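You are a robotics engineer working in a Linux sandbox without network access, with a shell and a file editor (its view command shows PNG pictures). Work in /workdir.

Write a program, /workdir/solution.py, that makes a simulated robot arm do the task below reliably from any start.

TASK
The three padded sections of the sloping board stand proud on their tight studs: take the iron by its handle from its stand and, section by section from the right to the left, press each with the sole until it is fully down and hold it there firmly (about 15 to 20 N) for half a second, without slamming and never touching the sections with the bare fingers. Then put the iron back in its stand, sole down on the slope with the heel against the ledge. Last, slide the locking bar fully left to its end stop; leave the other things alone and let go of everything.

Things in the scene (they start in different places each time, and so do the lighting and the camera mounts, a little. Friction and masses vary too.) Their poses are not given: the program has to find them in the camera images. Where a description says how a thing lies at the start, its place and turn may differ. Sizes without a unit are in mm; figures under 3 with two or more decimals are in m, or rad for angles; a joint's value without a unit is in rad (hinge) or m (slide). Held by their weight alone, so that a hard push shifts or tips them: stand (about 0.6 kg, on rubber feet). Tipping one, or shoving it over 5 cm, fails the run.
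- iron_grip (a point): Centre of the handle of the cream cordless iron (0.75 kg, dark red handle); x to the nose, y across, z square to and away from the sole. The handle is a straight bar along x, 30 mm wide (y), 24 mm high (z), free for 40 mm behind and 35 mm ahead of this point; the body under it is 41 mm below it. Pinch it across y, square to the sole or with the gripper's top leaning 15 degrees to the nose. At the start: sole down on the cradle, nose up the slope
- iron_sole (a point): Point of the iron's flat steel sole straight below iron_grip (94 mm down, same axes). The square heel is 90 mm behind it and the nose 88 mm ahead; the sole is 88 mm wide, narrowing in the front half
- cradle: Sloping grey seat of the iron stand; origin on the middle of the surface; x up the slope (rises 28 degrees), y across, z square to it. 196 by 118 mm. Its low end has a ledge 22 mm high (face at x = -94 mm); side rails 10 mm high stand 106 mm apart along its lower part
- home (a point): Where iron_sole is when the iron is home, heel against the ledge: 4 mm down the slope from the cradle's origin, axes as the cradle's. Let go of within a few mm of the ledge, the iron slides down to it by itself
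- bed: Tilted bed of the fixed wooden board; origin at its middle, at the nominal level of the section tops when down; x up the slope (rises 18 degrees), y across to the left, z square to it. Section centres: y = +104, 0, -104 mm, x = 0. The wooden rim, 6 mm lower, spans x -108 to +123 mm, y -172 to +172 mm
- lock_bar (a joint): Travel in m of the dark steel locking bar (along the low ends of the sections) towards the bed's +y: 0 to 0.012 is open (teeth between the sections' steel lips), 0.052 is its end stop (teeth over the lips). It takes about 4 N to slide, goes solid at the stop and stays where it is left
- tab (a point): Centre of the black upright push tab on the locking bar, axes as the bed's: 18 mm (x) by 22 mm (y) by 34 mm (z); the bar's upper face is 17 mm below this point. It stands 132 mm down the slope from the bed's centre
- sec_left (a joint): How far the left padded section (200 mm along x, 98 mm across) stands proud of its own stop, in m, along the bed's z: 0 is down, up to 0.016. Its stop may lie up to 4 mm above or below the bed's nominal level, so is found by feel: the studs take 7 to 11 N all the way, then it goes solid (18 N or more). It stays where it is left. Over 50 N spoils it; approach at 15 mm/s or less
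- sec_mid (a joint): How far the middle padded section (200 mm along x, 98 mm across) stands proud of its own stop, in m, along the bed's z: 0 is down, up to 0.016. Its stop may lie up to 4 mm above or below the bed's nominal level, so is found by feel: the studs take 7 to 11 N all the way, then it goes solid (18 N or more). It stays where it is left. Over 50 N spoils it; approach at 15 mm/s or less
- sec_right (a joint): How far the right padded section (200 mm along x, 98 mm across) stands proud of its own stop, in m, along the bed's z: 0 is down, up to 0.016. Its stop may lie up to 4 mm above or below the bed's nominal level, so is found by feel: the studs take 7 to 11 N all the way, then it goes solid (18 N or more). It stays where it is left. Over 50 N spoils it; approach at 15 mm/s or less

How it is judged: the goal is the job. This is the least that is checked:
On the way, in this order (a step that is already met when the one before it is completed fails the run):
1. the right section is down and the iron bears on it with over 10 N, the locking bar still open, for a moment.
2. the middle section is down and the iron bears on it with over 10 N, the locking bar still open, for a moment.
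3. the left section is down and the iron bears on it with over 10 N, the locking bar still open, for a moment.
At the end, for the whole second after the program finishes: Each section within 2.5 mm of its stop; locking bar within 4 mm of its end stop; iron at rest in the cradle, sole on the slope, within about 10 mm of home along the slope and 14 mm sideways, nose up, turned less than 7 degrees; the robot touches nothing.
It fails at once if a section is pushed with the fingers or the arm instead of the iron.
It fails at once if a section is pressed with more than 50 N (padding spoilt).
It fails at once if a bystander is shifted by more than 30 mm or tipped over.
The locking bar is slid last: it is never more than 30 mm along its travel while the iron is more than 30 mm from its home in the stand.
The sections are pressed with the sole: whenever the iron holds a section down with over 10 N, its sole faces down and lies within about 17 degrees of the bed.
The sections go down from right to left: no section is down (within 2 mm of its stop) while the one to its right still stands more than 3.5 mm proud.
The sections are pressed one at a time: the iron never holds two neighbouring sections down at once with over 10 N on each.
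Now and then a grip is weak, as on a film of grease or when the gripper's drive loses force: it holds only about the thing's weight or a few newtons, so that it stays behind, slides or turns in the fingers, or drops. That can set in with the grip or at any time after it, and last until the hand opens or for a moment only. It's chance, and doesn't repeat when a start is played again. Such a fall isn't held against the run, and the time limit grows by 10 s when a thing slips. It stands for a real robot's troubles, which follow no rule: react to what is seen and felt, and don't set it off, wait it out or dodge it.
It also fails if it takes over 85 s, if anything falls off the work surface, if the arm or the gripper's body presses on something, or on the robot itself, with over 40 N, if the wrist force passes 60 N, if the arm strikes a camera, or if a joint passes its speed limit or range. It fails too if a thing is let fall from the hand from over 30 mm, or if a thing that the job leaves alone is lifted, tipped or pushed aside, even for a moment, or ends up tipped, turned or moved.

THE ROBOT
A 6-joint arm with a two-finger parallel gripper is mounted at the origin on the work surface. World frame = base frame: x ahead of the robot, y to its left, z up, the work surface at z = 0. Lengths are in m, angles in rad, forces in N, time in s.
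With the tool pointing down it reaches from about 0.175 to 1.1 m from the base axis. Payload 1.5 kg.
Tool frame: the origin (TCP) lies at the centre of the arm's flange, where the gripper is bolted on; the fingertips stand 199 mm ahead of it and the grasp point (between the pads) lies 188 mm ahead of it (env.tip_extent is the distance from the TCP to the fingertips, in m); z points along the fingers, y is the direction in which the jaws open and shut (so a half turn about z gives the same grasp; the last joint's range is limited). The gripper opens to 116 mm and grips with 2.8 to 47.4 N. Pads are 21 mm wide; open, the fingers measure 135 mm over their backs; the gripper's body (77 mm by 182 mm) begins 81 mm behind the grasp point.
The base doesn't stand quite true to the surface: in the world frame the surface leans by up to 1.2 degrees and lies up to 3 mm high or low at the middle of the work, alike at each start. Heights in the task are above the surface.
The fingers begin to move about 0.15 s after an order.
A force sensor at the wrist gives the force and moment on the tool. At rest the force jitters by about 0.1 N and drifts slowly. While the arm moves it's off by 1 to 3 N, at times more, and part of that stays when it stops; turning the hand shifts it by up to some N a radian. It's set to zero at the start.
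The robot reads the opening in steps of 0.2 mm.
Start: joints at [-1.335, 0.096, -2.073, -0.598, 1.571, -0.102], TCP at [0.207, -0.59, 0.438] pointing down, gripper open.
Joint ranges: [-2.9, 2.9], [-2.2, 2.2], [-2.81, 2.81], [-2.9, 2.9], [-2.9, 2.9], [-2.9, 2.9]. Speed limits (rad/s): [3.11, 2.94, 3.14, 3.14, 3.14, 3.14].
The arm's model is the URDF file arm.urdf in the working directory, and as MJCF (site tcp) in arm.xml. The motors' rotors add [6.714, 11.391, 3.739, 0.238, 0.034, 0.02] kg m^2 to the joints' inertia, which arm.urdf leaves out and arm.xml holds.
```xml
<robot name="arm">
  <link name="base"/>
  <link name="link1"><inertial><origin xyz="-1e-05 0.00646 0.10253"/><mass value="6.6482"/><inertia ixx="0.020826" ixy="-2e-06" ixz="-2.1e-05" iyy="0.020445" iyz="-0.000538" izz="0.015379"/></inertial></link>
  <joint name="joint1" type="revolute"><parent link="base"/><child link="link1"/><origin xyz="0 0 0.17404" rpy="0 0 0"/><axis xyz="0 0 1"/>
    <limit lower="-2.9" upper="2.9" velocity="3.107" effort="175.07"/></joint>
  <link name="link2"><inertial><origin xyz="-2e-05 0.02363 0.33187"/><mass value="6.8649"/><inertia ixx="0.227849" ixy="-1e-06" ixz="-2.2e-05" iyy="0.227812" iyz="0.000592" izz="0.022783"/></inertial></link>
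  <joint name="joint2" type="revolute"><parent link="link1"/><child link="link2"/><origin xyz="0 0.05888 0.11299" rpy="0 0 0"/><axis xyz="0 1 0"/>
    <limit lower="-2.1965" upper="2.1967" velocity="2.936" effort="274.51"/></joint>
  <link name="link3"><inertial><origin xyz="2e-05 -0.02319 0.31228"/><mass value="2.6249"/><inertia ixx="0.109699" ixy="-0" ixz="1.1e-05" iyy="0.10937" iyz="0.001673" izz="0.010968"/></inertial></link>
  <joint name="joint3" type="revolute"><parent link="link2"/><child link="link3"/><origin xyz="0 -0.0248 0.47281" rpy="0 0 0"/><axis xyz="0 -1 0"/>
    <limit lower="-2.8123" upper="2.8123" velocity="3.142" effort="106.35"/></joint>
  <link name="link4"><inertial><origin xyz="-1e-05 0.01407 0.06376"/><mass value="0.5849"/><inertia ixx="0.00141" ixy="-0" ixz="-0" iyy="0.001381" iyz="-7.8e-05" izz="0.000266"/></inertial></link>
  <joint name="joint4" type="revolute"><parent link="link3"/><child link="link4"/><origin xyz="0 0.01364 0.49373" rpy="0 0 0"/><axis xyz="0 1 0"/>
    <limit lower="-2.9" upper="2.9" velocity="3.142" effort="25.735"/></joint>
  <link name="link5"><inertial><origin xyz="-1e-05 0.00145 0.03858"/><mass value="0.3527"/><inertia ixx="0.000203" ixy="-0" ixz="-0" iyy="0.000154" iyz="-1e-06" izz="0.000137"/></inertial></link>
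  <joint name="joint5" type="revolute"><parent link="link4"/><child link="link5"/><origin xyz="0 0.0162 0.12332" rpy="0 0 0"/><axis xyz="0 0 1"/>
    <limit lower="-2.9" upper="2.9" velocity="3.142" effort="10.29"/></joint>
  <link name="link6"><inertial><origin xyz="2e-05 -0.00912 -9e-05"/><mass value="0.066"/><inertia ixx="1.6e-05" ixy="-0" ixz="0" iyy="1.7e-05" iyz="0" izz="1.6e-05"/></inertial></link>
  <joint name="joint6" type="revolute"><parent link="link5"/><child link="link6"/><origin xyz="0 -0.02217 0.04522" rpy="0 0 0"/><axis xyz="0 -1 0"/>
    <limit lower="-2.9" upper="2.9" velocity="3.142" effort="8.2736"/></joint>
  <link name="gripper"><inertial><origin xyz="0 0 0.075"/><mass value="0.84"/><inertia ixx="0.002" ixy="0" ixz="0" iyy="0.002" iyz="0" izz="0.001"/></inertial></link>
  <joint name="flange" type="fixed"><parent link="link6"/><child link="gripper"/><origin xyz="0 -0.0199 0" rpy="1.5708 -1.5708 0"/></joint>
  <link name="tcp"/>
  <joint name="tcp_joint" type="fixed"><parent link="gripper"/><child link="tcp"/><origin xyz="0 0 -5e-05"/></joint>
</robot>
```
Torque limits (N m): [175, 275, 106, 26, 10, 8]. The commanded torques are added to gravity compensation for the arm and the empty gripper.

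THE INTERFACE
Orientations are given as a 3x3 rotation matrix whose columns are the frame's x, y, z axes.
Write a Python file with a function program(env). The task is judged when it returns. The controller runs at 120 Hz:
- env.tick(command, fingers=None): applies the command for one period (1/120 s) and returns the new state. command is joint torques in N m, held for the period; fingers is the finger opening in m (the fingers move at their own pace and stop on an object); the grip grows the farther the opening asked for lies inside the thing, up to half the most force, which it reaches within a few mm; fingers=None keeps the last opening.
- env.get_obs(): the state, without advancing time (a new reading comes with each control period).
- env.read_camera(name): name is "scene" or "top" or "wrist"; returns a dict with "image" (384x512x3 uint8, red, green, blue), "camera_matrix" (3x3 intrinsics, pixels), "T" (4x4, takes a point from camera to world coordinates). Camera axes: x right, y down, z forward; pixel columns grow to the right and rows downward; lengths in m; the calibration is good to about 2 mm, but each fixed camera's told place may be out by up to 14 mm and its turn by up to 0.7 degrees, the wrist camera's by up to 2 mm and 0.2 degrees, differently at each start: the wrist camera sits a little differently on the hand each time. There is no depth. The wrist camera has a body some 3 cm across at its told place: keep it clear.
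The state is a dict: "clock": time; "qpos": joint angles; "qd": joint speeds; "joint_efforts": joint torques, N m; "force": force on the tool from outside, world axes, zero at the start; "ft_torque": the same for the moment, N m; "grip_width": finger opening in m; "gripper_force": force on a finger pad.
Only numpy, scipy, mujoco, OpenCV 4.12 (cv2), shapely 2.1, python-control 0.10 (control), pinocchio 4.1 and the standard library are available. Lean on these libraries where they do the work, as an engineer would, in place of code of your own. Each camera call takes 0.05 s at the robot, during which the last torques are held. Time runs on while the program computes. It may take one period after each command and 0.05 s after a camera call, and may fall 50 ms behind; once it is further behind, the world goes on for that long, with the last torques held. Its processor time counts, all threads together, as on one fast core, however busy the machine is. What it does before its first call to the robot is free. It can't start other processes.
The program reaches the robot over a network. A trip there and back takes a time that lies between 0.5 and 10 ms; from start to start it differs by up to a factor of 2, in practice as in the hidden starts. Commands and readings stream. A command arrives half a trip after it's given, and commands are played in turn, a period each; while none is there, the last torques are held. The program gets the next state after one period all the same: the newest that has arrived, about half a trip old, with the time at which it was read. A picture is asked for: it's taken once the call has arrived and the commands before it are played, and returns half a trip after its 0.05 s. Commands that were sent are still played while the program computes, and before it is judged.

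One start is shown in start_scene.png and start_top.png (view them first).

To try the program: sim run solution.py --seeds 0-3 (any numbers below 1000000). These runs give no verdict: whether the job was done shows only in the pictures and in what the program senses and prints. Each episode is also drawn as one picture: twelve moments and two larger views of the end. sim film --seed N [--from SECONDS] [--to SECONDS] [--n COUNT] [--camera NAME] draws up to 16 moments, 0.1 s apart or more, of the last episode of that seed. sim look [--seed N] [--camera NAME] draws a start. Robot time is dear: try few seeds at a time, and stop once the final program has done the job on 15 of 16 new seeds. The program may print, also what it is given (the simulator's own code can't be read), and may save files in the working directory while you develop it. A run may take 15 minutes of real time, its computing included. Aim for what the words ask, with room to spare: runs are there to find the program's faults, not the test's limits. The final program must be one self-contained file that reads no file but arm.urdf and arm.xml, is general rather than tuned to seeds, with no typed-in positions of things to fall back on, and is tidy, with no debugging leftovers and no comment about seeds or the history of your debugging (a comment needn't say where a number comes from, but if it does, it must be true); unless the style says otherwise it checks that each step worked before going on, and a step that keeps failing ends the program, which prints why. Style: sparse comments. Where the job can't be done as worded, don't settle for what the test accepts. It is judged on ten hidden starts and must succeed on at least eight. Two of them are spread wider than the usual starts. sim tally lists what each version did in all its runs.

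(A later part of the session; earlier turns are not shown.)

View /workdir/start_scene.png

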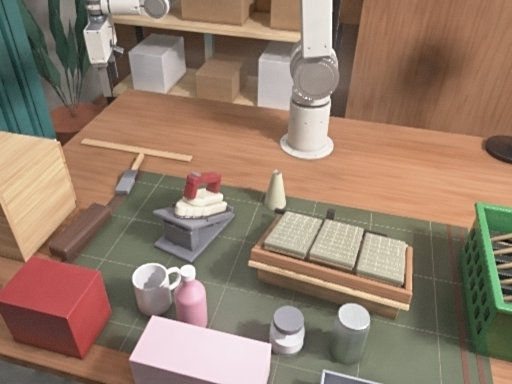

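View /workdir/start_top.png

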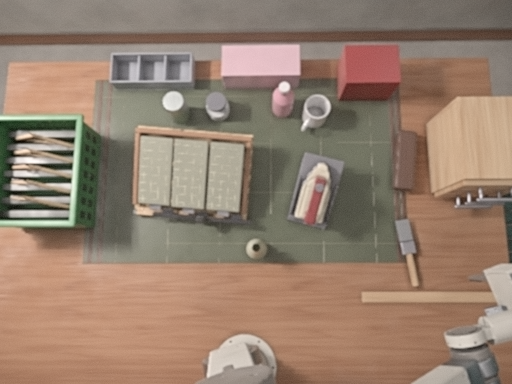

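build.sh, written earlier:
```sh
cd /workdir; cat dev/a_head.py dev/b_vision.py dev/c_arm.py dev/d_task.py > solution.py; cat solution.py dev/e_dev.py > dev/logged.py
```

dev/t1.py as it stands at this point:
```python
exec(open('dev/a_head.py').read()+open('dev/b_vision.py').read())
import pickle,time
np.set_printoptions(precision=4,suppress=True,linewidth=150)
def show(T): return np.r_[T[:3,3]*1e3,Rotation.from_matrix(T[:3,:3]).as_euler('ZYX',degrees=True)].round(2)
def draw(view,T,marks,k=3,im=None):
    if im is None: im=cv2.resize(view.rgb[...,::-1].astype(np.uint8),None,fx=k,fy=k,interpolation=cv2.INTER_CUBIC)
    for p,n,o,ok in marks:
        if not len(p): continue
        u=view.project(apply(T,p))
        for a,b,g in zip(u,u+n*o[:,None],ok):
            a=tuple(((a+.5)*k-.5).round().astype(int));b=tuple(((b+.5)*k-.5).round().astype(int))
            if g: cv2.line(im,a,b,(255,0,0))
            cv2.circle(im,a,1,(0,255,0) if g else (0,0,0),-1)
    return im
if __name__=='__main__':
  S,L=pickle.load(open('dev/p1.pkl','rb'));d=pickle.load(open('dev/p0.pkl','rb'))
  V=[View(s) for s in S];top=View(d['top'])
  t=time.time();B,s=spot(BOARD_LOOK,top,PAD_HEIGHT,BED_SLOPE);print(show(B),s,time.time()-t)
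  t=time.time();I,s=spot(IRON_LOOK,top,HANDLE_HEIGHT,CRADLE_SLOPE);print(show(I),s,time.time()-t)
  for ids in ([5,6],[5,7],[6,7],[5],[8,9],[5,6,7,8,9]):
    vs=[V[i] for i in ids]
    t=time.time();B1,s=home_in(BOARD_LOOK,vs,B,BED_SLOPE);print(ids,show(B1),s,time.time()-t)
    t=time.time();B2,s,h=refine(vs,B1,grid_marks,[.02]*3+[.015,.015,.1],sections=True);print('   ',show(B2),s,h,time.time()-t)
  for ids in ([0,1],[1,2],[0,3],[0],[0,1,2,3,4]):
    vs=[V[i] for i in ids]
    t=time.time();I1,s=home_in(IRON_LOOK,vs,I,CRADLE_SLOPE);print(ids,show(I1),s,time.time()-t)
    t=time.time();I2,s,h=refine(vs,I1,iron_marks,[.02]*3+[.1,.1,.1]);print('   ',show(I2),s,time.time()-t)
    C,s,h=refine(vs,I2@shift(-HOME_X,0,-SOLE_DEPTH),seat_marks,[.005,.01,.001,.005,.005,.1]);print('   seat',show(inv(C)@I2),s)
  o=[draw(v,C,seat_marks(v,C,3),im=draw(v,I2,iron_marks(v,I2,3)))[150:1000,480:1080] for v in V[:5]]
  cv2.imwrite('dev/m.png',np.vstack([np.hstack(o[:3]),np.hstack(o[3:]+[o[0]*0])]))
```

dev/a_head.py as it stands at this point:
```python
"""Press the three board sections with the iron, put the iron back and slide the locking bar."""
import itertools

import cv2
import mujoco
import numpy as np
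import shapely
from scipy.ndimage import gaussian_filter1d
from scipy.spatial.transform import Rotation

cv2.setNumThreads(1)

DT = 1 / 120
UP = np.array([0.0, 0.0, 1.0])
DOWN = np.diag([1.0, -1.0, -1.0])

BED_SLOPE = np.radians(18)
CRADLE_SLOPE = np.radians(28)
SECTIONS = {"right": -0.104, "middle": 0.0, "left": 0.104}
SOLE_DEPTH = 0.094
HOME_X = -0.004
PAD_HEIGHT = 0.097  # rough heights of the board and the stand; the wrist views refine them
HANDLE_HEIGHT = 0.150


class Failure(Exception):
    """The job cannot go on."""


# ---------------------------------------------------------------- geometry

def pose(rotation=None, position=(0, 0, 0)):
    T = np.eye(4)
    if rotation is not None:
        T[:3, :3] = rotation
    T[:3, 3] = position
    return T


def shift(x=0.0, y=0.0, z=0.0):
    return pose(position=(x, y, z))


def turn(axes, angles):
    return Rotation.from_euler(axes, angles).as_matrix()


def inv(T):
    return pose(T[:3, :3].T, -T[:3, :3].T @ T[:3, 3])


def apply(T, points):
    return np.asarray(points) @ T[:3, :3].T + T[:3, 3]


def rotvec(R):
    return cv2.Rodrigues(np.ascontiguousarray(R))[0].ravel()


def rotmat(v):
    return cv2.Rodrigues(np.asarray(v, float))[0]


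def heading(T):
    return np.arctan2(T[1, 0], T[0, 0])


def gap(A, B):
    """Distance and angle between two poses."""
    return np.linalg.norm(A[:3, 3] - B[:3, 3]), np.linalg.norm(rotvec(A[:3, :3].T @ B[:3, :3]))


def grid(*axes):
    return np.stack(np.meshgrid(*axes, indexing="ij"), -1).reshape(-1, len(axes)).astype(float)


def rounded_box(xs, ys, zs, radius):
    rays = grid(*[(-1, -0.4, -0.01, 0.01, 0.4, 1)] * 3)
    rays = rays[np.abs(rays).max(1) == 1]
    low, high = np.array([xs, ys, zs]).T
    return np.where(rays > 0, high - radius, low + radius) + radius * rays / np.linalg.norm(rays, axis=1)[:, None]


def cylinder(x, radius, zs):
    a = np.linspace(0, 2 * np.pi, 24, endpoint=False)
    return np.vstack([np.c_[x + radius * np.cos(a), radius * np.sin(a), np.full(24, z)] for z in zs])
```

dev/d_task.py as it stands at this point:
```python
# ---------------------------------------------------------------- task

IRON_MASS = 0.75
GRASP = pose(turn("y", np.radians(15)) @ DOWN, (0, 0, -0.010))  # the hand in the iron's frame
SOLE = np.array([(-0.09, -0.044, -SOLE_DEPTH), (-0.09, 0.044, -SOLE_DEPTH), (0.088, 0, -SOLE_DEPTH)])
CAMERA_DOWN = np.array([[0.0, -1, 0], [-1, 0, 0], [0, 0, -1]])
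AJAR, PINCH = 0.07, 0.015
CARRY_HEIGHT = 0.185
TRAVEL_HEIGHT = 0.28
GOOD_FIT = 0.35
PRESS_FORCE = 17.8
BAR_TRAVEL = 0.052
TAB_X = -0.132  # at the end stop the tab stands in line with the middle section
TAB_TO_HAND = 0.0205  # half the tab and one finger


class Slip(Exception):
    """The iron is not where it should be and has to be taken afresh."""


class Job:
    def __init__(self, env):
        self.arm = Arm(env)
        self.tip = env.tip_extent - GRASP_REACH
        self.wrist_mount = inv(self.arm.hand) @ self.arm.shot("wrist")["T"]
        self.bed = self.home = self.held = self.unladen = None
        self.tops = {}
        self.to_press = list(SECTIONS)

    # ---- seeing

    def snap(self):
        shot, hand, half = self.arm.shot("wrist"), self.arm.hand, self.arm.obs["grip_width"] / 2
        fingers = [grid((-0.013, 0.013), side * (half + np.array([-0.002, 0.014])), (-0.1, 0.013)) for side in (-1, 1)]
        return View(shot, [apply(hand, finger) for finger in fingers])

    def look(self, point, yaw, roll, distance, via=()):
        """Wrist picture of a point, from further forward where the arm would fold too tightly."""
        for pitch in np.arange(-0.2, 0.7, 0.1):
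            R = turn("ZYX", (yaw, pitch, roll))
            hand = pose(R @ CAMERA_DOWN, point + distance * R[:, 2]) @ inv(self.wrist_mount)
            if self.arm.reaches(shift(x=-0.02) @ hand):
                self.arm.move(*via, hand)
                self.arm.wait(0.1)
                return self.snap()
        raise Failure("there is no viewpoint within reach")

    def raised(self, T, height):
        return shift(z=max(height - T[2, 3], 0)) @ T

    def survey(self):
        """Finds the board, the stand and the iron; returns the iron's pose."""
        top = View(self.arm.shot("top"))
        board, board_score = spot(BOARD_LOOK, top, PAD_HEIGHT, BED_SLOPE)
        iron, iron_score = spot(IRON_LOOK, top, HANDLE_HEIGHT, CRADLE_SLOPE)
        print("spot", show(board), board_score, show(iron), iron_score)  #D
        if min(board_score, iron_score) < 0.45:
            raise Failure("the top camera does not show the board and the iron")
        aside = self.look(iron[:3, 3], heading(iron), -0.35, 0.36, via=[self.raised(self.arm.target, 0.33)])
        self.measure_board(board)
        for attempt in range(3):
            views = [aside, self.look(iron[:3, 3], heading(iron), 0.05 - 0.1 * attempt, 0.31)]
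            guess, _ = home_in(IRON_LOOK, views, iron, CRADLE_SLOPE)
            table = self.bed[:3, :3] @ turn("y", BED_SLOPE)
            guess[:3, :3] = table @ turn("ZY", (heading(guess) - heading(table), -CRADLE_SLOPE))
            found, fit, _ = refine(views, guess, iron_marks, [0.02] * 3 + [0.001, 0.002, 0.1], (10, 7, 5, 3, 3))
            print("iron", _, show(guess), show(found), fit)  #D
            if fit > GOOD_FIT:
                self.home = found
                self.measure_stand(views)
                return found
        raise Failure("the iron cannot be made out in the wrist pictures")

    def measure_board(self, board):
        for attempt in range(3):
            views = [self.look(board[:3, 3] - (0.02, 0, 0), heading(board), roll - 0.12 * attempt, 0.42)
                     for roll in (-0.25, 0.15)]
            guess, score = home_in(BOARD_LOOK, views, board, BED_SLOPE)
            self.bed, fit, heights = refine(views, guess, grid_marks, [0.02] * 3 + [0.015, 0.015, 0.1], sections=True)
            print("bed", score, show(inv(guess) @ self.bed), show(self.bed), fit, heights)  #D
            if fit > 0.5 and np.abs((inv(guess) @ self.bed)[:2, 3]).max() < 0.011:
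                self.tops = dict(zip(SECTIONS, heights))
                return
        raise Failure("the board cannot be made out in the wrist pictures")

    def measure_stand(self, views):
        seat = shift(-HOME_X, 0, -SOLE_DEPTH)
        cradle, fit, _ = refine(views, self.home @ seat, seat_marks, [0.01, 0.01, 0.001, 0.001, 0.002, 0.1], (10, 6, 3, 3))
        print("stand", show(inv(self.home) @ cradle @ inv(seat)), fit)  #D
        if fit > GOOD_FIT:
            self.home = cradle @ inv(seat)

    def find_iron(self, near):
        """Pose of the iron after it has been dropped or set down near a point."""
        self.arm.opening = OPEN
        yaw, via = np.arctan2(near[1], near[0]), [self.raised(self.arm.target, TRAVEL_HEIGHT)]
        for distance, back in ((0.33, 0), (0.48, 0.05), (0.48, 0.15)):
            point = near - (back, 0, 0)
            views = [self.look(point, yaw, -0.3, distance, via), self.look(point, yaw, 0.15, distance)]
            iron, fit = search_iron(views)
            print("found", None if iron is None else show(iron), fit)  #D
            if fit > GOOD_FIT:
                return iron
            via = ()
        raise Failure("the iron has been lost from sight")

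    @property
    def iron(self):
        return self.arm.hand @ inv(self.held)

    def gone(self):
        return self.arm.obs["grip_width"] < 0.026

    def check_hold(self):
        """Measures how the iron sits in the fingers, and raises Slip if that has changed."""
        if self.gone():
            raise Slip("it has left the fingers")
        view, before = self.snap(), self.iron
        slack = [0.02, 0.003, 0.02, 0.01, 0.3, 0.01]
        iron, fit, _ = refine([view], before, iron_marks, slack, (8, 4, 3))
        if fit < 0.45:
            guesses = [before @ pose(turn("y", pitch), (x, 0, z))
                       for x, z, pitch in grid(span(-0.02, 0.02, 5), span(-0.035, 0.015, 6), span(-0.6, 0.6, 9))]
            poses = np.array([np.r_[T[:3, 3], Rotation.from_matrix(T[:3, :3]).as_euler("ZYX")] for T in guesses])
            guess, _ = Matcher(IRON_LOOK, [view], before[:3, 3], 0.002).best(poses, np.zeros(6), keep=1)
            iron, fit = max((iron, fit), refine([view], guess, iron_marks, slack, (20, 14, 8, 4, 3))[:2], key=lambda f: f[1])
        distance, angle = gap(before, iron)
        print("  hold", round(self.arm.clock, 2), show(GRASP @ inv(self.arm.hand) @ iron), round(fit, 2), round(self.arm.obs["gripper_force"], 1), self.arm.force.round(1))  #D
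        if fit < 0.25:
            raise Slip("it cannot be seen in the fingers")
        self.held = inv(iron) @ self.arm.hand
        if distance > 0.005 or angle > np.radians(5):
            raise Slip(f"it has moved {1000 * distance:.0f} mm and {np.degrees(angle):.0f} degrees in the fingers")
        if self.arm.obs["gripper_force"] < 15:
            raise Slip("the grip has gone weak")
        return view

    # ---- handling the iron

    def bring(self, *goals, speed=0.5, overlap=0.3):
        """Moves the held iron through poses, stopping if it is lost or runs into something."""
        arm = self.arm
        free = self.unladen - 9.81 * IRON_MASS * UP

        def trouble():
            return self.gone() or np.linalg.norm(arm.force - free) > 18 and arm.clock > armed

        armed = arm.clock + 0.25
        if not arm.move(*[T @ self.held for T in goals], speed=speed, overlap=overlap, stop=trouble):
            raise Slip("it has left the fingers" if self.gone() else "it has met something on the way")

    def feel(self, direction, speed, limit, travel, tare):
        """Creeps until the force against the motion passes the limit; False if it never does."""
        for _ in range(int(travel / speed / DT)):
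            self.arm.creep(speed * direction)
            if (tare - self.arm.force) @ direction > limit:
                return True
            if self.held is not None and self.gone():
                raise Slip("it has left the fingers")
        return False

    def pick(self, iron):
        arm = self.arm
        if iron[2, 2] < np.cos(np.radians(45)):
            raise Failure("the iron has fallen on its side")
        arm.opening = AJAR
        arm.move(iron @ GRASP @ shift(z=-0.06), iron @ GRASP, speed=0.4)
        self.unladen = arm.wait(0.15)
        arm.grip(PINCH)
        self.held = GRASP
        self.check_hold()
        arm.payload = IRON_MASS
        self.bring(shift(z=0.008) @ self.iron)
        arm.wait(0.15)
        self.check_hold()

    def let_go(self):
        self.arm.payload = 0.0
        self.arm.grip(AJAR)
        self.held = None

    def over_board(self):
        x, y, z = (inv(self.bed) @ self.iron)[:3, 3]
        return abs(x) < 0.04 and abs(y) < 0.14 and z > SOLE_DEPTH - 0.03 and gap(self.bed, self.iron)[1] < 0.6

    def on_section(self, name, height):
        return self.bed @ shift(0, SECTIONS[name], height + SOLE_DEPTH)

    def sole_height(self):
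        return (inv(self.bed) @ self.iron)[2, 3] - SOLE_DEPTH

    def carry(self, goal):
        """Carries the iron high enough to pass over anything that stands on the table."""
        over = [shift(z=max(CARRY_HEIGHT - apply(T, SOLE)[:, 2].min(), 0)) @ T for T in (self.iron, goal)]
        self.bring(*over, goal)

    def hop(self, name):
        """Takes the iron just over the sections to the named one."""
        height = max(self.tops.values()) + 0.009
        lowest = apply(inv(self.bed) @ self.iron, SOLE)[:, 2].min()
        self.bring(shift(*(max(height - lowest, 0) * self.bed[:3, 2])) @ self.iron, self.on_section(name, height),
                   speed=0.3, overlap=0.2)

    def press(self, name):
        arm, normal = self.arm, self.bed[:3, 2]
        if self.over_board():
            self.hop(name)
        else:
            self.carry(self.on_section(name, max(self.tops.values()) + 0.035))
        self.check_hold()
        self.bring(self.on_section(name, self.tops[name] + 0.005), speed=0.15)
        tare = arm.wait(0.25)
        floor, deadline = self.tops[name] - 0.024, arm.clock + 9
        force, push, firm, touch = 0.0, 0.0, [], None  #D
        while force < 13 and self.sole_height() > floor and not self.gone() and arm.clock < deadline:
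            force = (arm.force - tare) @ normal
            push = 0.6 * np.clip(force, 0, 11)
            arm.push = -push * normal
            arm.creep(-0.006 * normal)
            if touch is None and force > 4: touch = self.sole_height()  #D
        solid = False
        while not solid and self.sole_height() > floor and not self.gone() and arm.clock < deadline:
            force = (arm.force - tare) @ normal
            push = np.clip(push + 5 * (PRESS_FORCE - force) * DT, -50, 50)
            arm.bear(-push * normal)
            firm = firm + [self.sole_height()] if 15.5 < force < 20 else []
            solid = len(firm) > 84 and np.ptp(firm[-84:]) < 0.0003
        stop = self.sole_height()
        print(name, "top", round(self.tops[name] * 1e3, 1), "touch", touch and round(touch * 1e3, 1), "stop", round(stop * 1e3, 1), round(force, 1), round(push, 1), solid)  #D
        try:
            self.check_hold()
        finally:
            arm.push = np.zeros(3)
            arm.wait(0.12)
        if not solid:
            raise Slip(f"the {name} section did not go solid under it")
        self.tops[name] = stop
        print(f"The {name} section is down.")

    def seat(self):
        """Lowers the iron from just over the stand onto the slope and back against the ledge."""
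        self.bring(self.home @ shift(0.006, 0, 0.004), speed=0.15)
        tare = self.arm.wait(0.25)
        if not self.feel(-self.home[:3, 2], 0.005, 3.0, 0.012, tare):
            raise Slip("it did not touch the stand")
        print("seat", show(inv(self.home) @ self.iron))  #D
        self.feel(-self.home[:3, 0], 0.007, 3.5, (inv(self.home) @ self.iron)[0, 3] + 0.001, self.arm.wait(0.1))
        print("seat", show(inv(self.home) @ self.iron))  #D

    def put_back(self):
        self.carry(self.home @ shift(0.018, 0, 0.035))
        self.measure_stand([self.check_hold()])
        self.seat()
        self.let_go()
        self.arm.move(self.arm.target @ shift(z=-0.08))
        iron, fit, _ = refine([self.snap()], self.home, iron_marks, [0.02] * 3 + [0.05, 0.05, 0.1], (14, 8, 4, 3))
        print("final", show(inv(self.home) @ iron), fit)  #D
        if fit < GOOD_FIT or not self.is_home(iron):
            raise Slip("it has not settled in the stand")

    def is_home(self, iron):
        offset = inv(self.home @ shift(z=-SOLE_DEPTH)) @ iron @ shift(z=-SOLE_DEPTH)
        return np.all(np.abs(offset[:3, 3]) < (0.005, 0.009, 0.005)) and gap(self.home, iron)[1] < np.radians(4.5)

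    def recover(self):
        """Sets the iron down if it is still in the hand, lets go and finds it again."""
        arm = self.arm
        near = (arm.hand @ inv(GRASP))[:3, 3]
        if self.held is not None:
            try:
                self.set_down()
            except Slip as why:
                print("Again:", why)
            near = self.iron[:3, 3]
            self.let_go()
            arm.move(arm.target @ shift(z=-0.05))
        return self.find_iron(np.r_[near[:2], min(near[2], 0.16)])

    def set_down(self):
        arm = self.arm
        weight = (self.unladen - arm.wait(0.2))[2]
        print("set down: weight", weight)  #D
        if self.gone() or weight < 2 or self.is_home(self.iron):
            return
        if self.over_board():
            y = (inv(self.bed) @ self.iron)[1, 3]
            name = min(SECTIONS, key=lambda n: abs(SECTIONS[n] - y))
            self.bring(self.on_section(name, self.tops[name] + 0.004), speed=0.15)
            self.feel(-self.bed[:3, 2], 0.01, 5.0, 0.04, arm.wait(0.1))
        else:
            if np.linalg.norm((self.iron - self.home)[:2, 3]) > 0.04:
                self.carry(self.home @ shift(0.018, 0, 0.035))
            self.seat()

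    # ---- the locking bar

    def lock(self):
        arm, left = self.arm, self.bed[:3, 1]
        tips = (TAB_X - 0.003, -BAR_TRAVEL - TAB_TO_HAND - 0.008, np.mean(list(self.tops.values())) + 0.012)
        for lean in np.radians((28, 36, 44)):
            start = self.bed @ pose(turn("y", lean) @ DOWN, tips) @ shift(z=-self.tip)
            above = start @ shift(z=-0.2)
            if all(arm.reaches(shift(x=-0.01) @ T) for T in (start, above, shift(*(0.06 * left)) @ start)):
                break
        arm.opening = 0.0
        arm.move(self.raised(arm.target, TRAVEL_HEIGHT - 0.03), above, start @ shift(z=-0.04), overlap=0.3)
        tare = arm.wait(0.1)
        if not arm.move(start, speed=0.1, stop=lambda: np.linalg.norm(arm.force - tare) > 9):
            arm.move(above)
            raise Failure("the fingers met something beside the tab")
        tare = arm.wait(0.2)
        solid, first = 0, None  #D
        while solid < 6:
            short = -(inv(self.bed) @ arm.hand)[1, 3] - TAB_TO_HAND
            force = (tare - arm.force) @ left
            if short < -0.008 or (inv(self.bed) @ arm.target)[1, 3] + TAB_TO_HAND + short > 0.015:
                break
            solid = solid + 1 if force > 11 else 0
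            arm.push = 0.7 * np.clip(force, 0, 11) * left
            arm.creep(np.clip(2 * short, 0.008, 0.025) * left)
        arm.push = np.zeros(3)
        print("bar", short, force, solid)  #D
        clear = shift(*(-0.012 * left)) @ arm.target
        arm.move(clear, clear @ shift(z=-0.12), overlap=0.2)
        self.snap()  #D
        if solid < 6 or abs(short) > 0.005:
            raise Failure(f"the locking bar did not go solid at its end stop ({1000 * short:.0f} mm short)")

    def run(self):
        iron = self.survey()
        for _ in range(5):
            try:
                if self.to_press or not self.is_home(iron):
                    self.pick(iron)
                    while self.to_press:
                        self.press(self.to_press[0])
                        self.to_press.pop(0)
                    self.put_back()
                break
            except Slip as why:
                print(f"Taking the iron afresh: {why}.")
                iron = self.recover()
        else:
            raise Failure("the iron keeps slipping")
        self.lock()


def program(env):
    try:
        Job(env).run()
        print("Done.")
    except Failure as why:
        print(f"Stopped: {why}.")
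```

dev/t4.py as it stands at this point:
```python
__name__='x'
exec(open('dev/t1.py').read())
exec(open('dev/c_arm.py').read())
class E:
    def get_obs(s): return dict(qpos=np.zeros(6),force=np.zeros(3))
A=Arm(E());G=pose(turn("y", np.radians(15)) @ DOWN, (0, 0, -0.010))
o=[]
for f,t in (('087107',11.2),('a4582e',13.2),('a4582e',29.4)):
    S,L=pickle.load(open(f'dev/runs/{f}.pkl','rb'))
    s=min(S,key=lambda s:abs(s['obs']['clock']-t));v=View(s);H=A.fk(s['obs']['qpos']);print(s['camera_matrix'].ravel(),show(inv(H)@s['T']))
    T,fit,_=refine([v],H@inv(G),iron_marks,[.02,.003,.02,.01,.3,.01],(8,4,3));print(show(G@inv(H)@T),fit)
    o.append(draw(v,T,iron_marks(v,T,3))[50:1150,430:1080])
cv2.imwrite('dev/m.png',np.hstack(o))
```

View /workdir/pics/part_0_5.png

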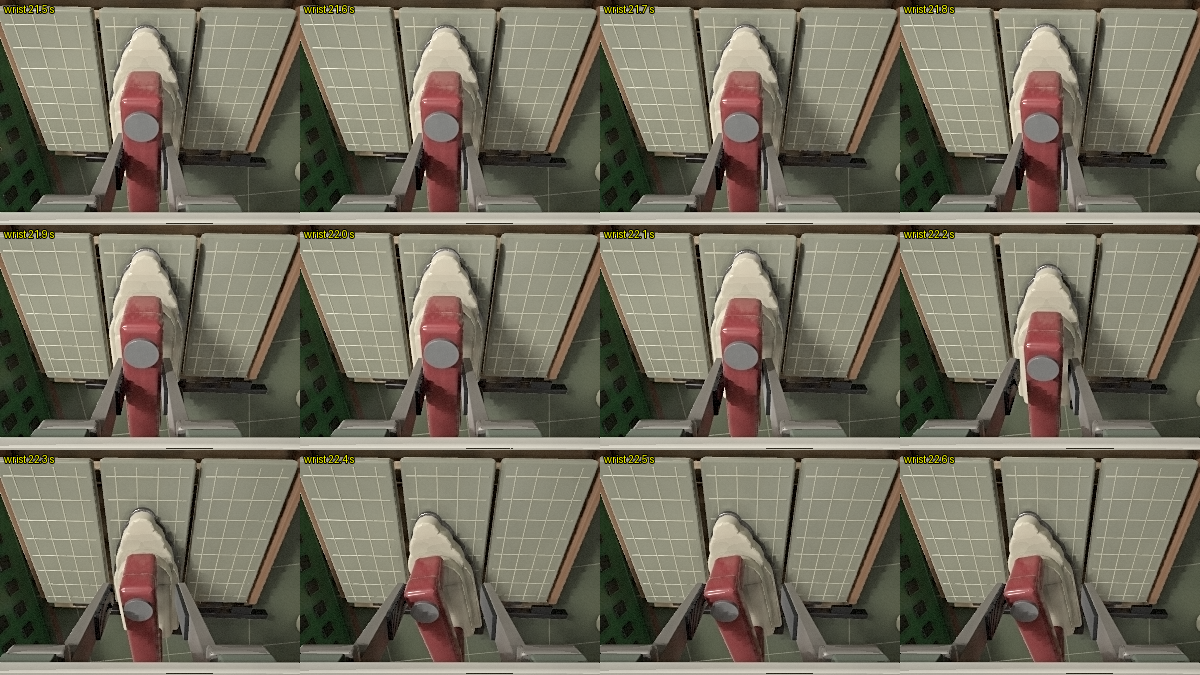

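```bash
cd /workdir; export OMP_NUM_THREADS=1; cp dev/d_task.py dev/d_task_v1.py; python - <<'E'
s=open('dev/a_head.py').read()
s=s.replace("from scipy.spatial","from scipy.optimize import linprog\nfrom scipy.spatial")
open('dev/a_head.py','w').write(s)
s=open('dev/b_vision.py').read()
s+='''def clutter(views, points, known):
    """Which points some view shows to be part of a strange thing, and no view shows to be over bare mat."""
    strange, bare = np.zeros(len(points), bool), np.zeros(len(points), bool)
    for view in views:
        light, warm = (cv2.medianBlur(np.ascontiguousarray(view.channels[..., c]), 5) for c in (LIGHT, WARM))
        green = warm < np.percentile(warm, 40)
        mat = (warm < np.median(warm[green]) + 0.02) & (light < np.percentile(light[green], 70) + 0.25)
        pixels = view.project(points)
        open_sight = view.sees(pixels)
        for thing in known:
            open_sight &= ~shapely.contains_xy(view.outline(thing).buffer(3), *pixels.T)
        on_mat = sample(cv2.erode(mat.astype(np.uint8), np.ones((3, 3))), pixels[:, None]).ravel() > 0
        bare |= open_sight & on_mat
        strange |= open_sight & ~on_mat
    return strange & ~bare


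'''
open('dev/b_vision.py','w').write(s)

s=open('dev/d_task.py').read()
def between(a,b,new):
    global s
    i=s.index(a);j=s.index(b,i);s=s[:i]+new+s[j:]
between("GRASP = pose","CAMERA_DOWN",'''GRASP = pose(turn("y", np.radians(15)) @ DOWN, (-0.001, 0, -0.021))  # the hand in the iron's frame
SOLE = np.vstack([grid(span(-0.09, 0.02, 4), (-0.044, 0, 0.044), [-SOLE_DEPTH]),
                  grid([0.06], (-0.028, 0.028), [-SOLE_DEPTH]), (0.088, 0, -SOLE_DEPTH)])
''')
s=s.replace("CARRY_HEIGHT = 0.185","CLUTTER_HEIGHT = 0.175\nCLEARANCE = 0.010")
s=s.replace("        self.bed = self.home = self.held = self.unladen = None\n",'''        self.bed = self.home = self.taken_from = self.unladen = None
        self.seen = None  # the iron in the hand's frame as the camera last measured it; None with the hand empty
        self.held = None  # the same without the camera's bias
        self.lane_clear = False
''')
s=s.replace("        self.measure_board(board)\n","        board_views = self.measure_board(board)\n")
s=s.replace("                self.tops = dict(zip(SECTIONS, heights))\n                return\n","                self.tops = dict(zip(SECTIONS, heights))\n                return views\n")
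s=s.replace("                self.measure_stand(views)\n","                self.measure_stand(views)\n                self.check_lane(board_views + views)\n")
s=s.replace("    def find_iron(",'''    def check_lane(self, views):
        """Looks for things standing where the iron would pass between the stand and the board."""
        ends = np.vstack([apply(T, SOLE) for T in (self.home, self.on_section("right", 0))])
        lane = shapely.convex_hull(shapely.multipoints(ends[:, :2])).buffer(0.035)
        known = [apply(self.bed, grid((-0.145, 0.128), (-0.178, 0.178), (-0.055, 0.003))),
                 apply(self.home, grid((-0.1, 0.105), (-0.062, 0.062), (-0.105, -0.07))),
                 apply(self.home, np.vstack(HANDLE + BODY))]
        known = [np.vstack([thing, thing * (1, 1, 0)]) for thing in known[:2]] + known[2:]
        for thing in known:
            lane = lane.difference(shapely.convex_hull(shapely.multipoints(thing[:, :2])))
        x0, y0, x1, y1 = lane.bounds
        points = grid(np.arange(x0, x1, 0.007), np.arange(y0, y1, 0.007), np.arange(0.06, CLUTTER_HEIGHT, 0.007))
        points = points[shapely.contains_xy(lane, points[:, 0], points[:, 1])]
        n = clutter(views, points, known)  #D
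        print("lane", len(points), n.sum(), n.any() and (points[n].min(0), points[n].max(0)))  #D
        self.lane_clear = not len(points) or clutter(views, points, known).sum() < 10

    def find_iron(''')
between("    @property\n    def iron","    # ---- the locking bar",'''    def measure_hold(self):
        """Pose of the iron in the hand's frame, from the wrist camera."""
        view, hand = self.snap(), self.arm.hand
        before, slack = hand @ self.seen, [0.02, 0.003, 0.02, 0.01, 0.3, 0.01]
        iron, fit, _ = refine([view], before, iron_marks, slack, (8, 4, 3))
        if fit < 0.42:
            guesses = [hand @ inv(GRASP) @ pose(turn("y", pitch), (x, 0, z))
                       for x, z, pitch in grid(span(-0.03, 0.03, 9), span(-0.045, 0.005, 6), span(-0.3, 0.6, 10))]
            poses = np.array([np.r_[T[:3, 3], Rotation.from_matrix(T[:3, :3]).as_euler("ZYX")] for T in guesses])
            guess, _ = Matcher(IRON_LOOK, [view], before[:3, 3], 0.002).best(poses, np.zeros(6), keep=1)
            other, other_fit, _ = refine([view], guess, iron_marks, slack, (20, 14, 8, 4, 3))
            if other_fit > fit + 0.05:
                iron, fit = other, other_fit
        print("  hold", round(self.arm.clock, 2), show(GRASP @ inv(hand) @ iron), round(fit, 2), round(self.arm.obs["gripper_force"], 1), self.arm.force.round(1))  #D
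        self.view = view
        if fit < 0.25 or self.gone():
            raise Slip("the iron is not in the fingers")
        return inv(hand) @ iron

    def shifted(self):
        """Whether the iron has moved in the fingers; if so, takes up its new place there."""
        now = self.measure_hold()
        sight = self.seen[:3, 3] - self.wrist_mount[:3, 3]
        travel = now[:3, 3] - self.seen[:3, 3]
        across = np.linalg.norm(np.cross(travel, sight)) / np.linalg.norm(sight)  # depth is the less certain part
        if across < 0.0025 and np.linalg.norm(travel) < 0.007 and gap(now, self.seen)[1] < np.radians(6):
            return False
        self.seen, self.held = now, now @ inv(self.seen) @ self.held
        return True

    def check_hold(self):
        if self.shifted():
            raise Slip("the iron has moved in the fingers")
        if self.weak():
            raise Slip("the grip has lost force")

    def gone(self):
        return self.arm.obs["grip_width"] < 0.026

    def weak(self):
        return self.arm.obs["gripper_force"] < 12

    # ---- handling the iron

    @property
    def iron(self):
        return self.arm.hand @ self.held

    @property
    def grasp(self):
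        """Where to put the hand relative to a wanted pose of the iron.

        An iron that has turned in the fingers is not turned back: it is kept higher, and rights itself on touching.
        """
        hand = inv(self.held)
        reach = hand[2, 3] / hand[2, 2]
        upright = pose(GRASP[:3, :3], hand[:3, 3] + reach * (GRASP[:3, 2] - hand[:3, 2]))
        upright[1, 3] = 0
        return shift(z=-SOLE_DEPTH - apply(upright @ self.held, SOLE)[:, 2].min()) @ upright

    def bring(self, *goals, speed=0.45, overlap=0.3):
        """Moves the held iron through poses, stopping if it is lost or runs into something."""
        arm = self.arm
        free, armed = self.unladen - 9.81 * IRON_MASS * UP, arm.clock + 0.3

        def trouble():
            bumped = arm.clock > armed and np.linalg.norm(arm.force - free) > 16
            return bumped or self.gone() or arm.obs["grip_width"] > 0.0325

        if not arm.move(*[T @ self.grasp for T in goals], speed=speed, overlap=overlap, stop=trouble):
            raise Slip("the iron has left the fingers" if self.gone() else "the iron has met something")

    def lift(self, vector):
        self.bring(shift(*vector) @ self.arm.target @ inv(self.grasp))

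    def feel(self, direction, speed, limit, travel, tare):
        """Creeps until the force against the motion passes the limit; False if it never does."""
        for _ in range(int(travel / speed / DT)):
            self.arm.creep(speed * direction)
            if (tare - self.arm.force) @ direction > limit:
                return True
            if self.gone():
                raise Slip("the iron has left the fingers")
        return False

    def pick(self, iron):
        arm = self.arm
        if iron[2, 2] < np.cos(np.radians(50)):
            raise Failure("the iron has fallen on its side")
        arm.opening = AJAR
        arm.move(iron @ GRASP @ shift(z=-0.07), iron @ GRASP, speed=0.35)
        self.unladen, self.taken_from = arm.wait(0.15), iron
        arm.grip(PINCH)
        self.seen = self.held = inv(GRASP)
        self.seen = self.measure_hold()
        distance, angle = gap(self.seen, self.held)
        if distance > 0.008 or angle > np.radians(6):
            self.held = self.seen
        arm.payload = IRON_MASS
        self.lift(0.012 * UP)
        arm.wait(0.1)
        self.check_hold()

    def let_go(self):
        """Opens the hand and backs off; returns the iron's pose if it lies at home, else None."""
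        self.arm.payload = 0.0
        self.arm.grip(AJAR)
        self.seen = self.held = None
        self.arm.move(self.arm.target @ shift(z=-0.08))
        self.arm.wait(0.1)
        iron, fit, _ = refine([self.snap()], self.home, iron_marks, [0.02, 0.02, 0.0005, 0.002, 0.02, 0.1], (14, 8, 4, 3))
        print("let go", show(inv(self.home) @ iron), fit)  #D
        return iron if fit > GOOD_FIT and self.is_home(iron) else None

    def is_home(self, iron):
        offset = inv(self.home @ shift(z=-SOLE_DEPTH)) @ iron @ shift(z=-SOLE_DEPTH)
        return np.all(np.abs(offset[:3, 3]) < (0.006, 0.010, 0.006)) and gap(self.home, iron)[1] < np.radians(5)

    def over_board(self):
        x, y, _ = (inv(self.bed) @ self.iron)[:3, 3]
        return abs(x) < 0.045 and abs(y) < 0.14 and abs(heading(inv(self.bed) @ self.arm.hand)) < 0.15

    def on_section(self, name, height):
        return self.bed @ shift(0, SECTIONS[name], height + SOLE_DEPTH)

    def sole_height(self):
        return apply(inv(self.bed) @ self.iron, SOLE)[:, 2].min()

    def carry(self, goal):
        """Carries the iron to a pose on a straight path that is as low as is safe, so that a fall is short."""
        start = self.arm.target @ inv(self.grasp)
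        shares = span(0, 1, 40)
        spin = rotvec(goal[:3, :3] @ start[:3, :3].T)
        soles = np.array([apply(pose(rotmat(u * spin) @ start[:3, :3], (1 - u) * start[:3, 3] + u * goal[:3, 3]), SOLE)
                          for u in shares])
        seat, top = self.home @ shift(z=-SOLE_DEPTH), max(self.tops.values())
        blocks = [(seat, (-0.11, 0.112), (-0.07, 0.07), 0.010), (seat, (-0.12, -0.083), (-0.07, 0.07), 0.022),
                  (self.bed, (-0.15, 0.135), (-0.21, 0.19), top),
                  (self.bed, (-0.155, -0.11), (-0.085, -0.01), min(self.tops.values()) + 0.035)]
        in_lane = self.lane_clear and all(gap(T, self.home)[0] < 0.06 or gap(T, self.on_section("right", top))[0] < 0.06
                                          for T in (start, goal))
        need = (0.055 if in_lane else CLUTTER_HEIGHT) - soles[..., 2]
        for frame, (x0, x1), (y0, y1), height in blocks:
            x, y, z = np.moveaxis(apply(inv(frame), soles), -1, 0)
            over = (x > x0) & (x < x1) & (y > y0) & (y < y1)
            need = np.where(over, np.maximum(need, (height - z) / frame[2, 2]), need)
        rise = linprog((1, 1), -np.c_[1 - shares, shares], -need.max(1) - CLEARANCE).x
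        print("carry", in_lane, rise)  #D
        self.lift(rise[0] * UP)
        self.check_hold()
        self.bring(shift(z=rise[1]) @ goal)
        self.check_hold()

    def hop(self, name):
        """Takes the iron just over the sections to the named one."""
        height = max(self.tops.values()) + CLEARANCE
        if abs((inv(self.bed) @ self.iron)[1, 3] - SECTIONS[name]) > 0.005:
            self.lift(max(height - self.sole_height(), 0) * self.bed[:3, 2])
            self.check_hold()
            self.bring(self.on_section(name, height), speed=0.35)
            self.check_hold()

    def press(self, name):
        """Pushes a section down until it goes solid and holds it there; renews a grip that gives way."""
        arm, normal = self.arm, self.bed[:3, 2]
        self.bring(self.on_section(name, self.tops[name] + 0.006), speed=0.25)
        tare, free = arm.wait(0.25), self.unladen - 9.81 * IRON_MASS * UP
        if (tare - free) @ normal > 4:  # the iron is resting already
            tare = free
        floor = (self.on_section(name, self.tops[name] - 0.03) @ GRASP)[2, 3]
        force, push, firm, solid = 0.0, 0.0, [], False
        touch = None  #D
        while force < 13 and arm.target[2, 3] > floor and not self.gone():
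            force = (arm.force - tare) @ normal
            push = 0.6 * np.clip(force, 0, 11)
            arm.push = -push * normal
            far = (arm.target[2, 3] - floor) / normal[2] > 0.034
            arm.creep(-(0.011 if far else 0.0065) * normal)
            if touch is None and force > 3: touch = self.sole_height()  #D
        deadline = arm.clock + 6
        while not solid and arm.clock < deadline and arm.hand[2, 3] > floor and not self.gone():
            force = (arm.force - tare) @ normal
            push = np.clip(push + 6 * (PRESS_FORCE - force) * DT, -60, 60)
            arm.bear(-push * normal)
            firm = firm + [arm.hand[:3, 3] @ normal] if 15.5 < force < 20 else []
            solid = len(firm) > 78 and np.ptp(firm[-78:]) < 0.0003
        print(name, "top", round(self.tops[name] * 1e3, 1), "touch", touch and round(touch * 1e3, 1), "stop", round(self.sole_height() * 1e3, 1), round(force, 1), round(push, 1), solid)  #D
        try:
            depth = inv(self.held)[2, 3]
            gave_way = self.shifted() and inv(self.held)[2, 3] < depth - 0.003
            stop = (inv(self.bed) @ self.iron)[2, 3] - SOLE_DEPTH
            if gave_way or self.weak():
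                self.regrip(push * normal)
        finally:
            arm.relax()
        if not solid or stop > self.tops[name] + 0.008:
            raise Slip(f"the {name} section did not go solid under the iron")
        self.tops[name] = stop
        if name in self.to_press:
            self.to_press.remove(name)
            print(f"The {name} section is down.")

    def regrip(self, push):
        """Opens and shuts the fingers while their tips pin the iron, which would slide off the board if let go."""
        print("The grip has given way; gripping afresh.")
        for opening, seconds in ((0.046, 0.16), (PINCH, 0.5)):
            self.arm.opening = opening
            for _ in range(round(seconds / DT)):
                self.arm.bear(-push)
        self.shifted()

    def seat(self):
        """Lowers the iron onto the stand's slope and back against the ledge."""
        heel = apply(self.grasp @ self.held, SOLE)[:, 0].min() - SOLE[:, 0].min()
        over = self.home @ shift(0.006 - min(heel, 0), 0, 0.005)
        self.bring(over @ shift(0.008, 0, 0.018), over, speed=0.3)
        tare, normal = self.arm.wait(0.25), self.home[:3, 2]
        droop = np.ptp(apply(self.grasp @ self.held, SOLE)[:, 2])
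        if not self.feel(-normal, 0.006, 3.0 + 100 * droop, 0.018 + droop, tare):
            raise Slip("the iron did not touch the stand")
        self.shifted()
        print("seat", show(inv(self.home) @ self.iron))  #D
        self.feel(-self.home[:3, 0], 0.008, 3.5, (inv(self.home) @ self.iron)[0, 3] + 0.001, self.arm.wait(0.1))
        x, _, z = (inv(self.home) @ self.iron)[:3, 3]
        print("seat", show(inv(self.home) @ self.iron))  #D
        if z > 0.012:
            raise Slip("the iron came to rest too high over the stand")

    def put_back(self):
        if self.over_board():
            self.hop("right")
        if gap(self.iron, self.home)[0] > 0.045:
            self.carry(self.home @ shift(0.018, 0, 0.022))
            self.measure_stand([self.view])
        self.seat()
        return self.let_go()

    def recover(self):
        """Deals with a slip. Returns the iron's pose if it has to be picked up again."""
        arm = self.arm
        near = (arm.hand @ inv(GRASP))[:3, 3]
        arm.wait(0.2)
        try:
            self.shifted()
            near = self.iron[:3, 3]
            holding = arm.obs["grip_width"] < 0.036 and not self.gone()
        except Slip:
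            holding = False
        if not holding or gap(self.iron, self.taken_from)[0] < 0.007:
            iron = self.let_go()
        elif self.over_board():
            y = (inv(self.bed) @ self.iron)[1, 3]
            allowed = [name for name in SECTIONS if name not in self.to_press[1:]]
            self.press(min(allowed, key=lambda name: abs(SECTIONS[name] - y)))
            return None
        else:
            iron = self.put_back()
            near = self.home[:3, 3]
        return self.find_iron(near) if iron is None else iron

''')
s=s.replace("        yaw, via = np.arctan2","        near = np.r_[near[:2], min(near[2], 0.16)]\n        yaw, via = np.arctan2")
between("    def run(self)","def program",'''    def iron_board(self, iron):
        """One go at what is left to do with the iron; returns where it lies afterwards."""
        if self.held is None:
            self.pick(iron)
        while self.to_press:
            name = self.to_press[0]
            if self.over_board():
                self.hop(name)
            else:
                self.carry(self.on_section("right", max(self.tops.values()) + CLEARANCE))
                self.hop(name)
            self.press(name)
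        iron = self.put_back()
        return self.find_iron(self.home[:3, 3]) if iron is None else iron

    def run(self):
        iron, slipped = self.survey(), False
        for _ in range(12):
            try:
                iron, slipped = self.recover() if slipped else self.iron_board(iron), False
            except Slip as why:
                print(f"Slip at {self.arm.clock:.0f} s: {why}.")
                slipped = True
                continue
            if self.held is None and not self.to_press and self.is_home(iron):
                print("The iron is back in its stand.")
                return self.lock()
        raise Failure("the iron keeps slipping")


''')
s=s.replace('''    """The iron is not where it should be and has to be taken afresh."""''','''    """The iron is not where it should be."""''')
s=s.replace("self.taken_from = self.unladen = None","self.taken_from = self.unladen = self.view = None")
open('dev/d_task.py','w').write(s)
s=open('dev/c_arm.py').read()
s=s.replace("    def shot(",'''    def relax(self):
        self.push = np.zeros(3)
        self.wait(0.12)

    def shot(''')
open('dev/c_arm.py','w').write(s)
E
sh dev/build.sh; sim run dev/logged.py --seeds 117-118
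```

```text
seed 117: ran (57.25 s, 0.57 s of it while the program computed)
  peaks (forces smoothed over 0.04 s; joint_speed as a share of its limit): {'wrist_N': 19.2, 'joint_speed': 0.54}
  printed:
    spot [587.8 202.6  97.   13.9 -18.    0. ] 0.7599826340957939 [ 420.7 -267.8  150.    -6.3  -28.    -0. ] 0.7582233831926655
    bed 0.7417888496852839 [ 4.3  2.5  0.9  0.5  0.2 -0.3] [596.  194.5  96.7  15.2 -17.8  -0.5] 0.9711538461538461 [ 0.0029 -0.0025 -0.0004]
    iron [] [ 428.8 -277.4  151.6   -6.4  -28.    -0.6] [ 428.5 -277.8  149.7   -7.5  -28.    -0.1] 0.5913793103448276
    stand [ 1.  -1.9 -0.   0.4  0.   0. ] 0.6329113924050633
    lane 23018 715 (array([ 0.3605, -0.3525,  0.067 ]), array([0.6965, 0.0255, 0.172 ]))
      hold 9.36 [-2.3 -0.3 -2.7 -0.3 -0.7 -0.4] 0.61 23.7 [0.3 3.  1.6]
      hold 9.84 [-2.  -0.3 -2.1 -0.3 -0.2 -0.3] 0.56 23.7 [ 0.1  1.2 -7.4]
    carry False [0.1495 0.1038]
      hold 10.89 [-2.7 -0.3 -4.9 -0.2 -2.4 -0.6] 0.59 23.7 [ 0.4  1.4 -7.2]
      hold 12.68 [-3.   0.1 -5.  -0.6 -2.3 -1.1] 0.59 23.7 [-0.2  1.8 -7.2]
    right top 2.9 touch 2.8 stop -11.8 16.2 7.4 True
      hold 18.94 [-2.6 -0.2 -2.9 -0.3 -0.3 -0.1] 0.48 23.7 [-8.2  0.6  6.8]
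    The right section is down.
      hold 19.54 [-3.  -0.1 -3.6 -0.4 -0.6 -0.1] 0.56 23.7 [-0.2  1.8 -7.6]
      hold 20.53 [-0.8 -0.6 -0.2  0.1  0.7 -0.3] 0.5 23.7 [ 0.2  2.6 -8. ]
    middle top -2.5 touch -4.4 stop -10.9 24.5 24.1 False
      hold 29.22 [-3.2  0.  -3.9 -0.4 -0.7 -0.1] 0.47 23.7 [-12.3  -1.   14.6]
    Slip at 29 s: the middle section did not go solid under the iron.
      hold 29.59 [-3.4  0.1 -4.2 -0.4 -0.8 -0.2] 0.49 23.7 [-1.3  1.7 -0. ]
    middle top -2.5 touch -10.5 stop -10.9 16.9 9.4 True
      hold 33.12 [-3.3  0.  -4.  -0.4 -0.8 -0.2] 0.48 23.7 [-8.2  0.2  7.7]
    The middle section is down.
      hold 33.71 [-1.8 -0.3 -1.7 -0.1  0.1 -0.2] 0.48 23.7 [-0.5  2.2 -7.7]
      hold 34.7 [-0.5 -0.5  0.2  0.1  0.7 -0.2] 0.48 23.7 [ 0.   2.  -7.3]
    left top -0.4 touch -1.6 stop -10.6 17.1 8.5 True
      hold 38.41 [-3.1  0.  -3.7 -0.4 -0.9 -0.1] 0.5 23.7 [-8.2 -0.3  7.8]
    The left section is down.
      hold 38.9 [-2.1 -0.2 -2.3 -0.2 -0.3 -0.1] 0.46 23.7 [ 0.2  1.3 -7.8]
      hold 40.25 [-2.6 -0.1 -3.1 -0.4 -0.6 -0.1] 0.53 23.7 [-0.   2.  -7.3]
    carry False [0.1165 0.1333]
      hold 41.19 [-2.9  0.1 -4.7 -0.6 -2.  -0.8] 0.57 23.7 [-0.1  1.9 -7.2]
      hold 43.0 [-2.9 -0.2 -5.  -0.2 -2.3 -0.3] 0.58 23.7 [ 0.2  1.8 -7.1]
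    stand [ 0.  -1.  -0.1  1.2  0.  -0. ] 0.30708661417322836
      hold 45.56 [-2.7 -0.  -2.5 -0.3 -0.4 -0. ] 0.59 23.7 [-2.3  2.2 -4.8]
    seat [ 6.5 -0.2  0.  -0.  -0.1 -0.1]
    seat [-1.  -0.2  0.1 -0.1 -0.1 -0.1]
    let go [-2.  -0.6 -0.2 -0.4  0.1 -0. ] 0.6359223300970874
    The iron is back in its stand.
    bar -0.0005695803372563722 15.000250456916914 6
    Done.
    dev/runs/813d3e.pkl
seed 118: ran (67.65 s, 0.54 s of it while the program computed)
  peaks (forces smoothed over 0.04 s; joint_speed as a share of its limit): {'wrist_N': 21.25, 'joint_speed': 0.55}
  printed:
    spot [556.3 206.   97.    9.1 -18.   -0. ] 0.7837731702394406 [ 494.4 -261.1  150.     6.5  -28.     0. ] 0.7623228687748369
    bed 0.7697010830835247 [-1.9  3.1  2.9 -0.3  0.3 -0.1] [560.7 204.1  96.7   8.8 -17.7   0. ] 0.9711538461538461 [-0.0008  0.0011 -0.0002]
    iron [] [ 498.  -260.2  149.1    5.8  -27.7   -0. ] [ 497.4 -260.6  150.2    5.   -27.7    0.3] 0.578125
    stand [0.9 0.1 0.1 0.1 0.  0. ] 0.6
    lane 19975 1116 (array([ 0.4302, -0.2721,  0.06  ]), array([0.6822, 0.0359, 0.172 ]))
      hold 9.78 [-1.4  0.5 -3.  -0.1 -0.2 -0.5] 0.52 23.7 [ 0.1 -0.5  1.2]
      hold 10.27 [-1.6  0.5 -3.3 -0.3 -0.1 -0.2] 0.55 23.7 [-0.2 -0.3 -6.2]
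    carry False [0.1486 0.1055]
      hold 11.32 [-2.5  0.6 -5.8 -0.1 -2.  -0.4] 0.45 23.7 [-0.3 -0.1 -5.4]
      hold 12.96 [-3.   0.5 -6.  -0.2 -1.6 -0.9] 0.52 23.7 [-0.1 -0.  -5.9]
    right top -0.8 touch 0.1 stop -10.4 11.3 10.5 False
      hold 22.66 [-2.5  0.7 -4.2 -0.4 -0.3 -0.6] 0.56 23.7 [-5.3 -0.7  4.4]
    Slip at 23 s: the right section did not go solid under the iron.
      hold 23.03 [-2.3  0.6 -4.1 -0.4 -0.3 -0.6] 0.51 23.7 [-0.9 -0.4 -1.3]
    right top -0.8 touch -9.9 stop -10.4 17.2 8.1 True
      hold 26.84 [-2.3  0.6 -4.  -0.4 -0.2 -0.6] 0.53 23.7 [-8.  -0.9  9.5]
    The right section is down.
      hold 27.44 [-2.   0.6 -3.6 -0.4 -0.2 -0.3] 0.52 23.7 [-0.9 -0.1 -5.9]
      hold 28.44 [-1.9  0.6 -3.3 -0.3  0.1 -0.5] 0.5 23.7 [-0.4 -0.4 -5.7]
    middle top 1.1 touch 1.7 stop -10.8 16.0 9.1 True
      hold 33.46 [-2.6  0.7 -4.3 -0.3 -0.4 -0.7] 0.51 23.7 [-7.5 -1.2  8.4]
    The middle section is down.
      hold 34.05 [-1.6  0.6 -3.  -0.2  0.1 -0.5] 0.48 23.7 [-0.6 -0.2 -5.9]
      hold 35.05 [-2.2  0.7 -4.1 -0.3 -0.6 -0.2] 0.51 23.7 [-0.4  0.  -5.7]
    left top -0.2 touch 0.3 stop -13.5 14.3 18.6 False
      hold 44.48 [-2.3  0.7 -4.  -0.3 -0.4 -0.5] 0.49 23.7 [-6.7 -1.3  7.1]
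    Slip at 45 s: the left section did not go solid under the iron.
      hold 44.86 [-2.3  0.7 -4.2 -0.3 -0.5 -0.5] 0.52 23.7 [-0.9  0.3 -1. ]
    left top -0.2 touch -12.9 stop -13.4 15.9 13.5 True
      hold 49.2 [-2.4  0.7 -4.2 -0.3 -0.5 -0.5] 0.49 23.7 [-7.5 -1.6  8.6]
    The left section is down.
      hold 49.73 [-2.2  0.7 -4.1 -0.3 -0.6 -0.3] 0.48 23.7 [-0.5 -0.1 -6.4]
      hold 51.08 [-2.4  0.6 -4.2 -0.4 -0.4 -0.4] 0.56 23.7 [-0.4  0.  -5.7]
    carry False [0.116  0.1322]
      hold 52.02 [-2.7  0.5 -6.  -0.3 -1.9 -1. ] 0.54 23.7 [-0.2 -0.  -5.8]
      hold 53.66 [-2.4  0.6 -6.  -0.1 -2.2 -0.4] 0.48 23.7 [-0.7 -0.  -6. ]
    stand [-1.5  0.8 -0.  -0.1  0.  -0. ] 0.31746031746031744
      hold 56.22 [-2.   0.7 -3.  -0.3  0.1 -0.4] 0.53 23.7 [-2.6  0.5 -3.1]
    seat [ 6.6 -0.4  0.1 -0.1 -0.1 -0.1]
    seat [-1.  -0.2  0.1  0.1 -0.1 -0. ]
    let go [-1.  -0.1 -0.1  0.5  0.4 -0. ] 0.4674698795180723
    The iron is back in its stand.
    bar 0.0005502449767025887 14.315406970188361 6
    Done.
    dev/runs/916f86.pkl
seed 117 drawn, picture: /workdir/pics/film_11_117.png
seed 118 drawn, picture: /workdir/pics/film_11_118.png
2 run
```

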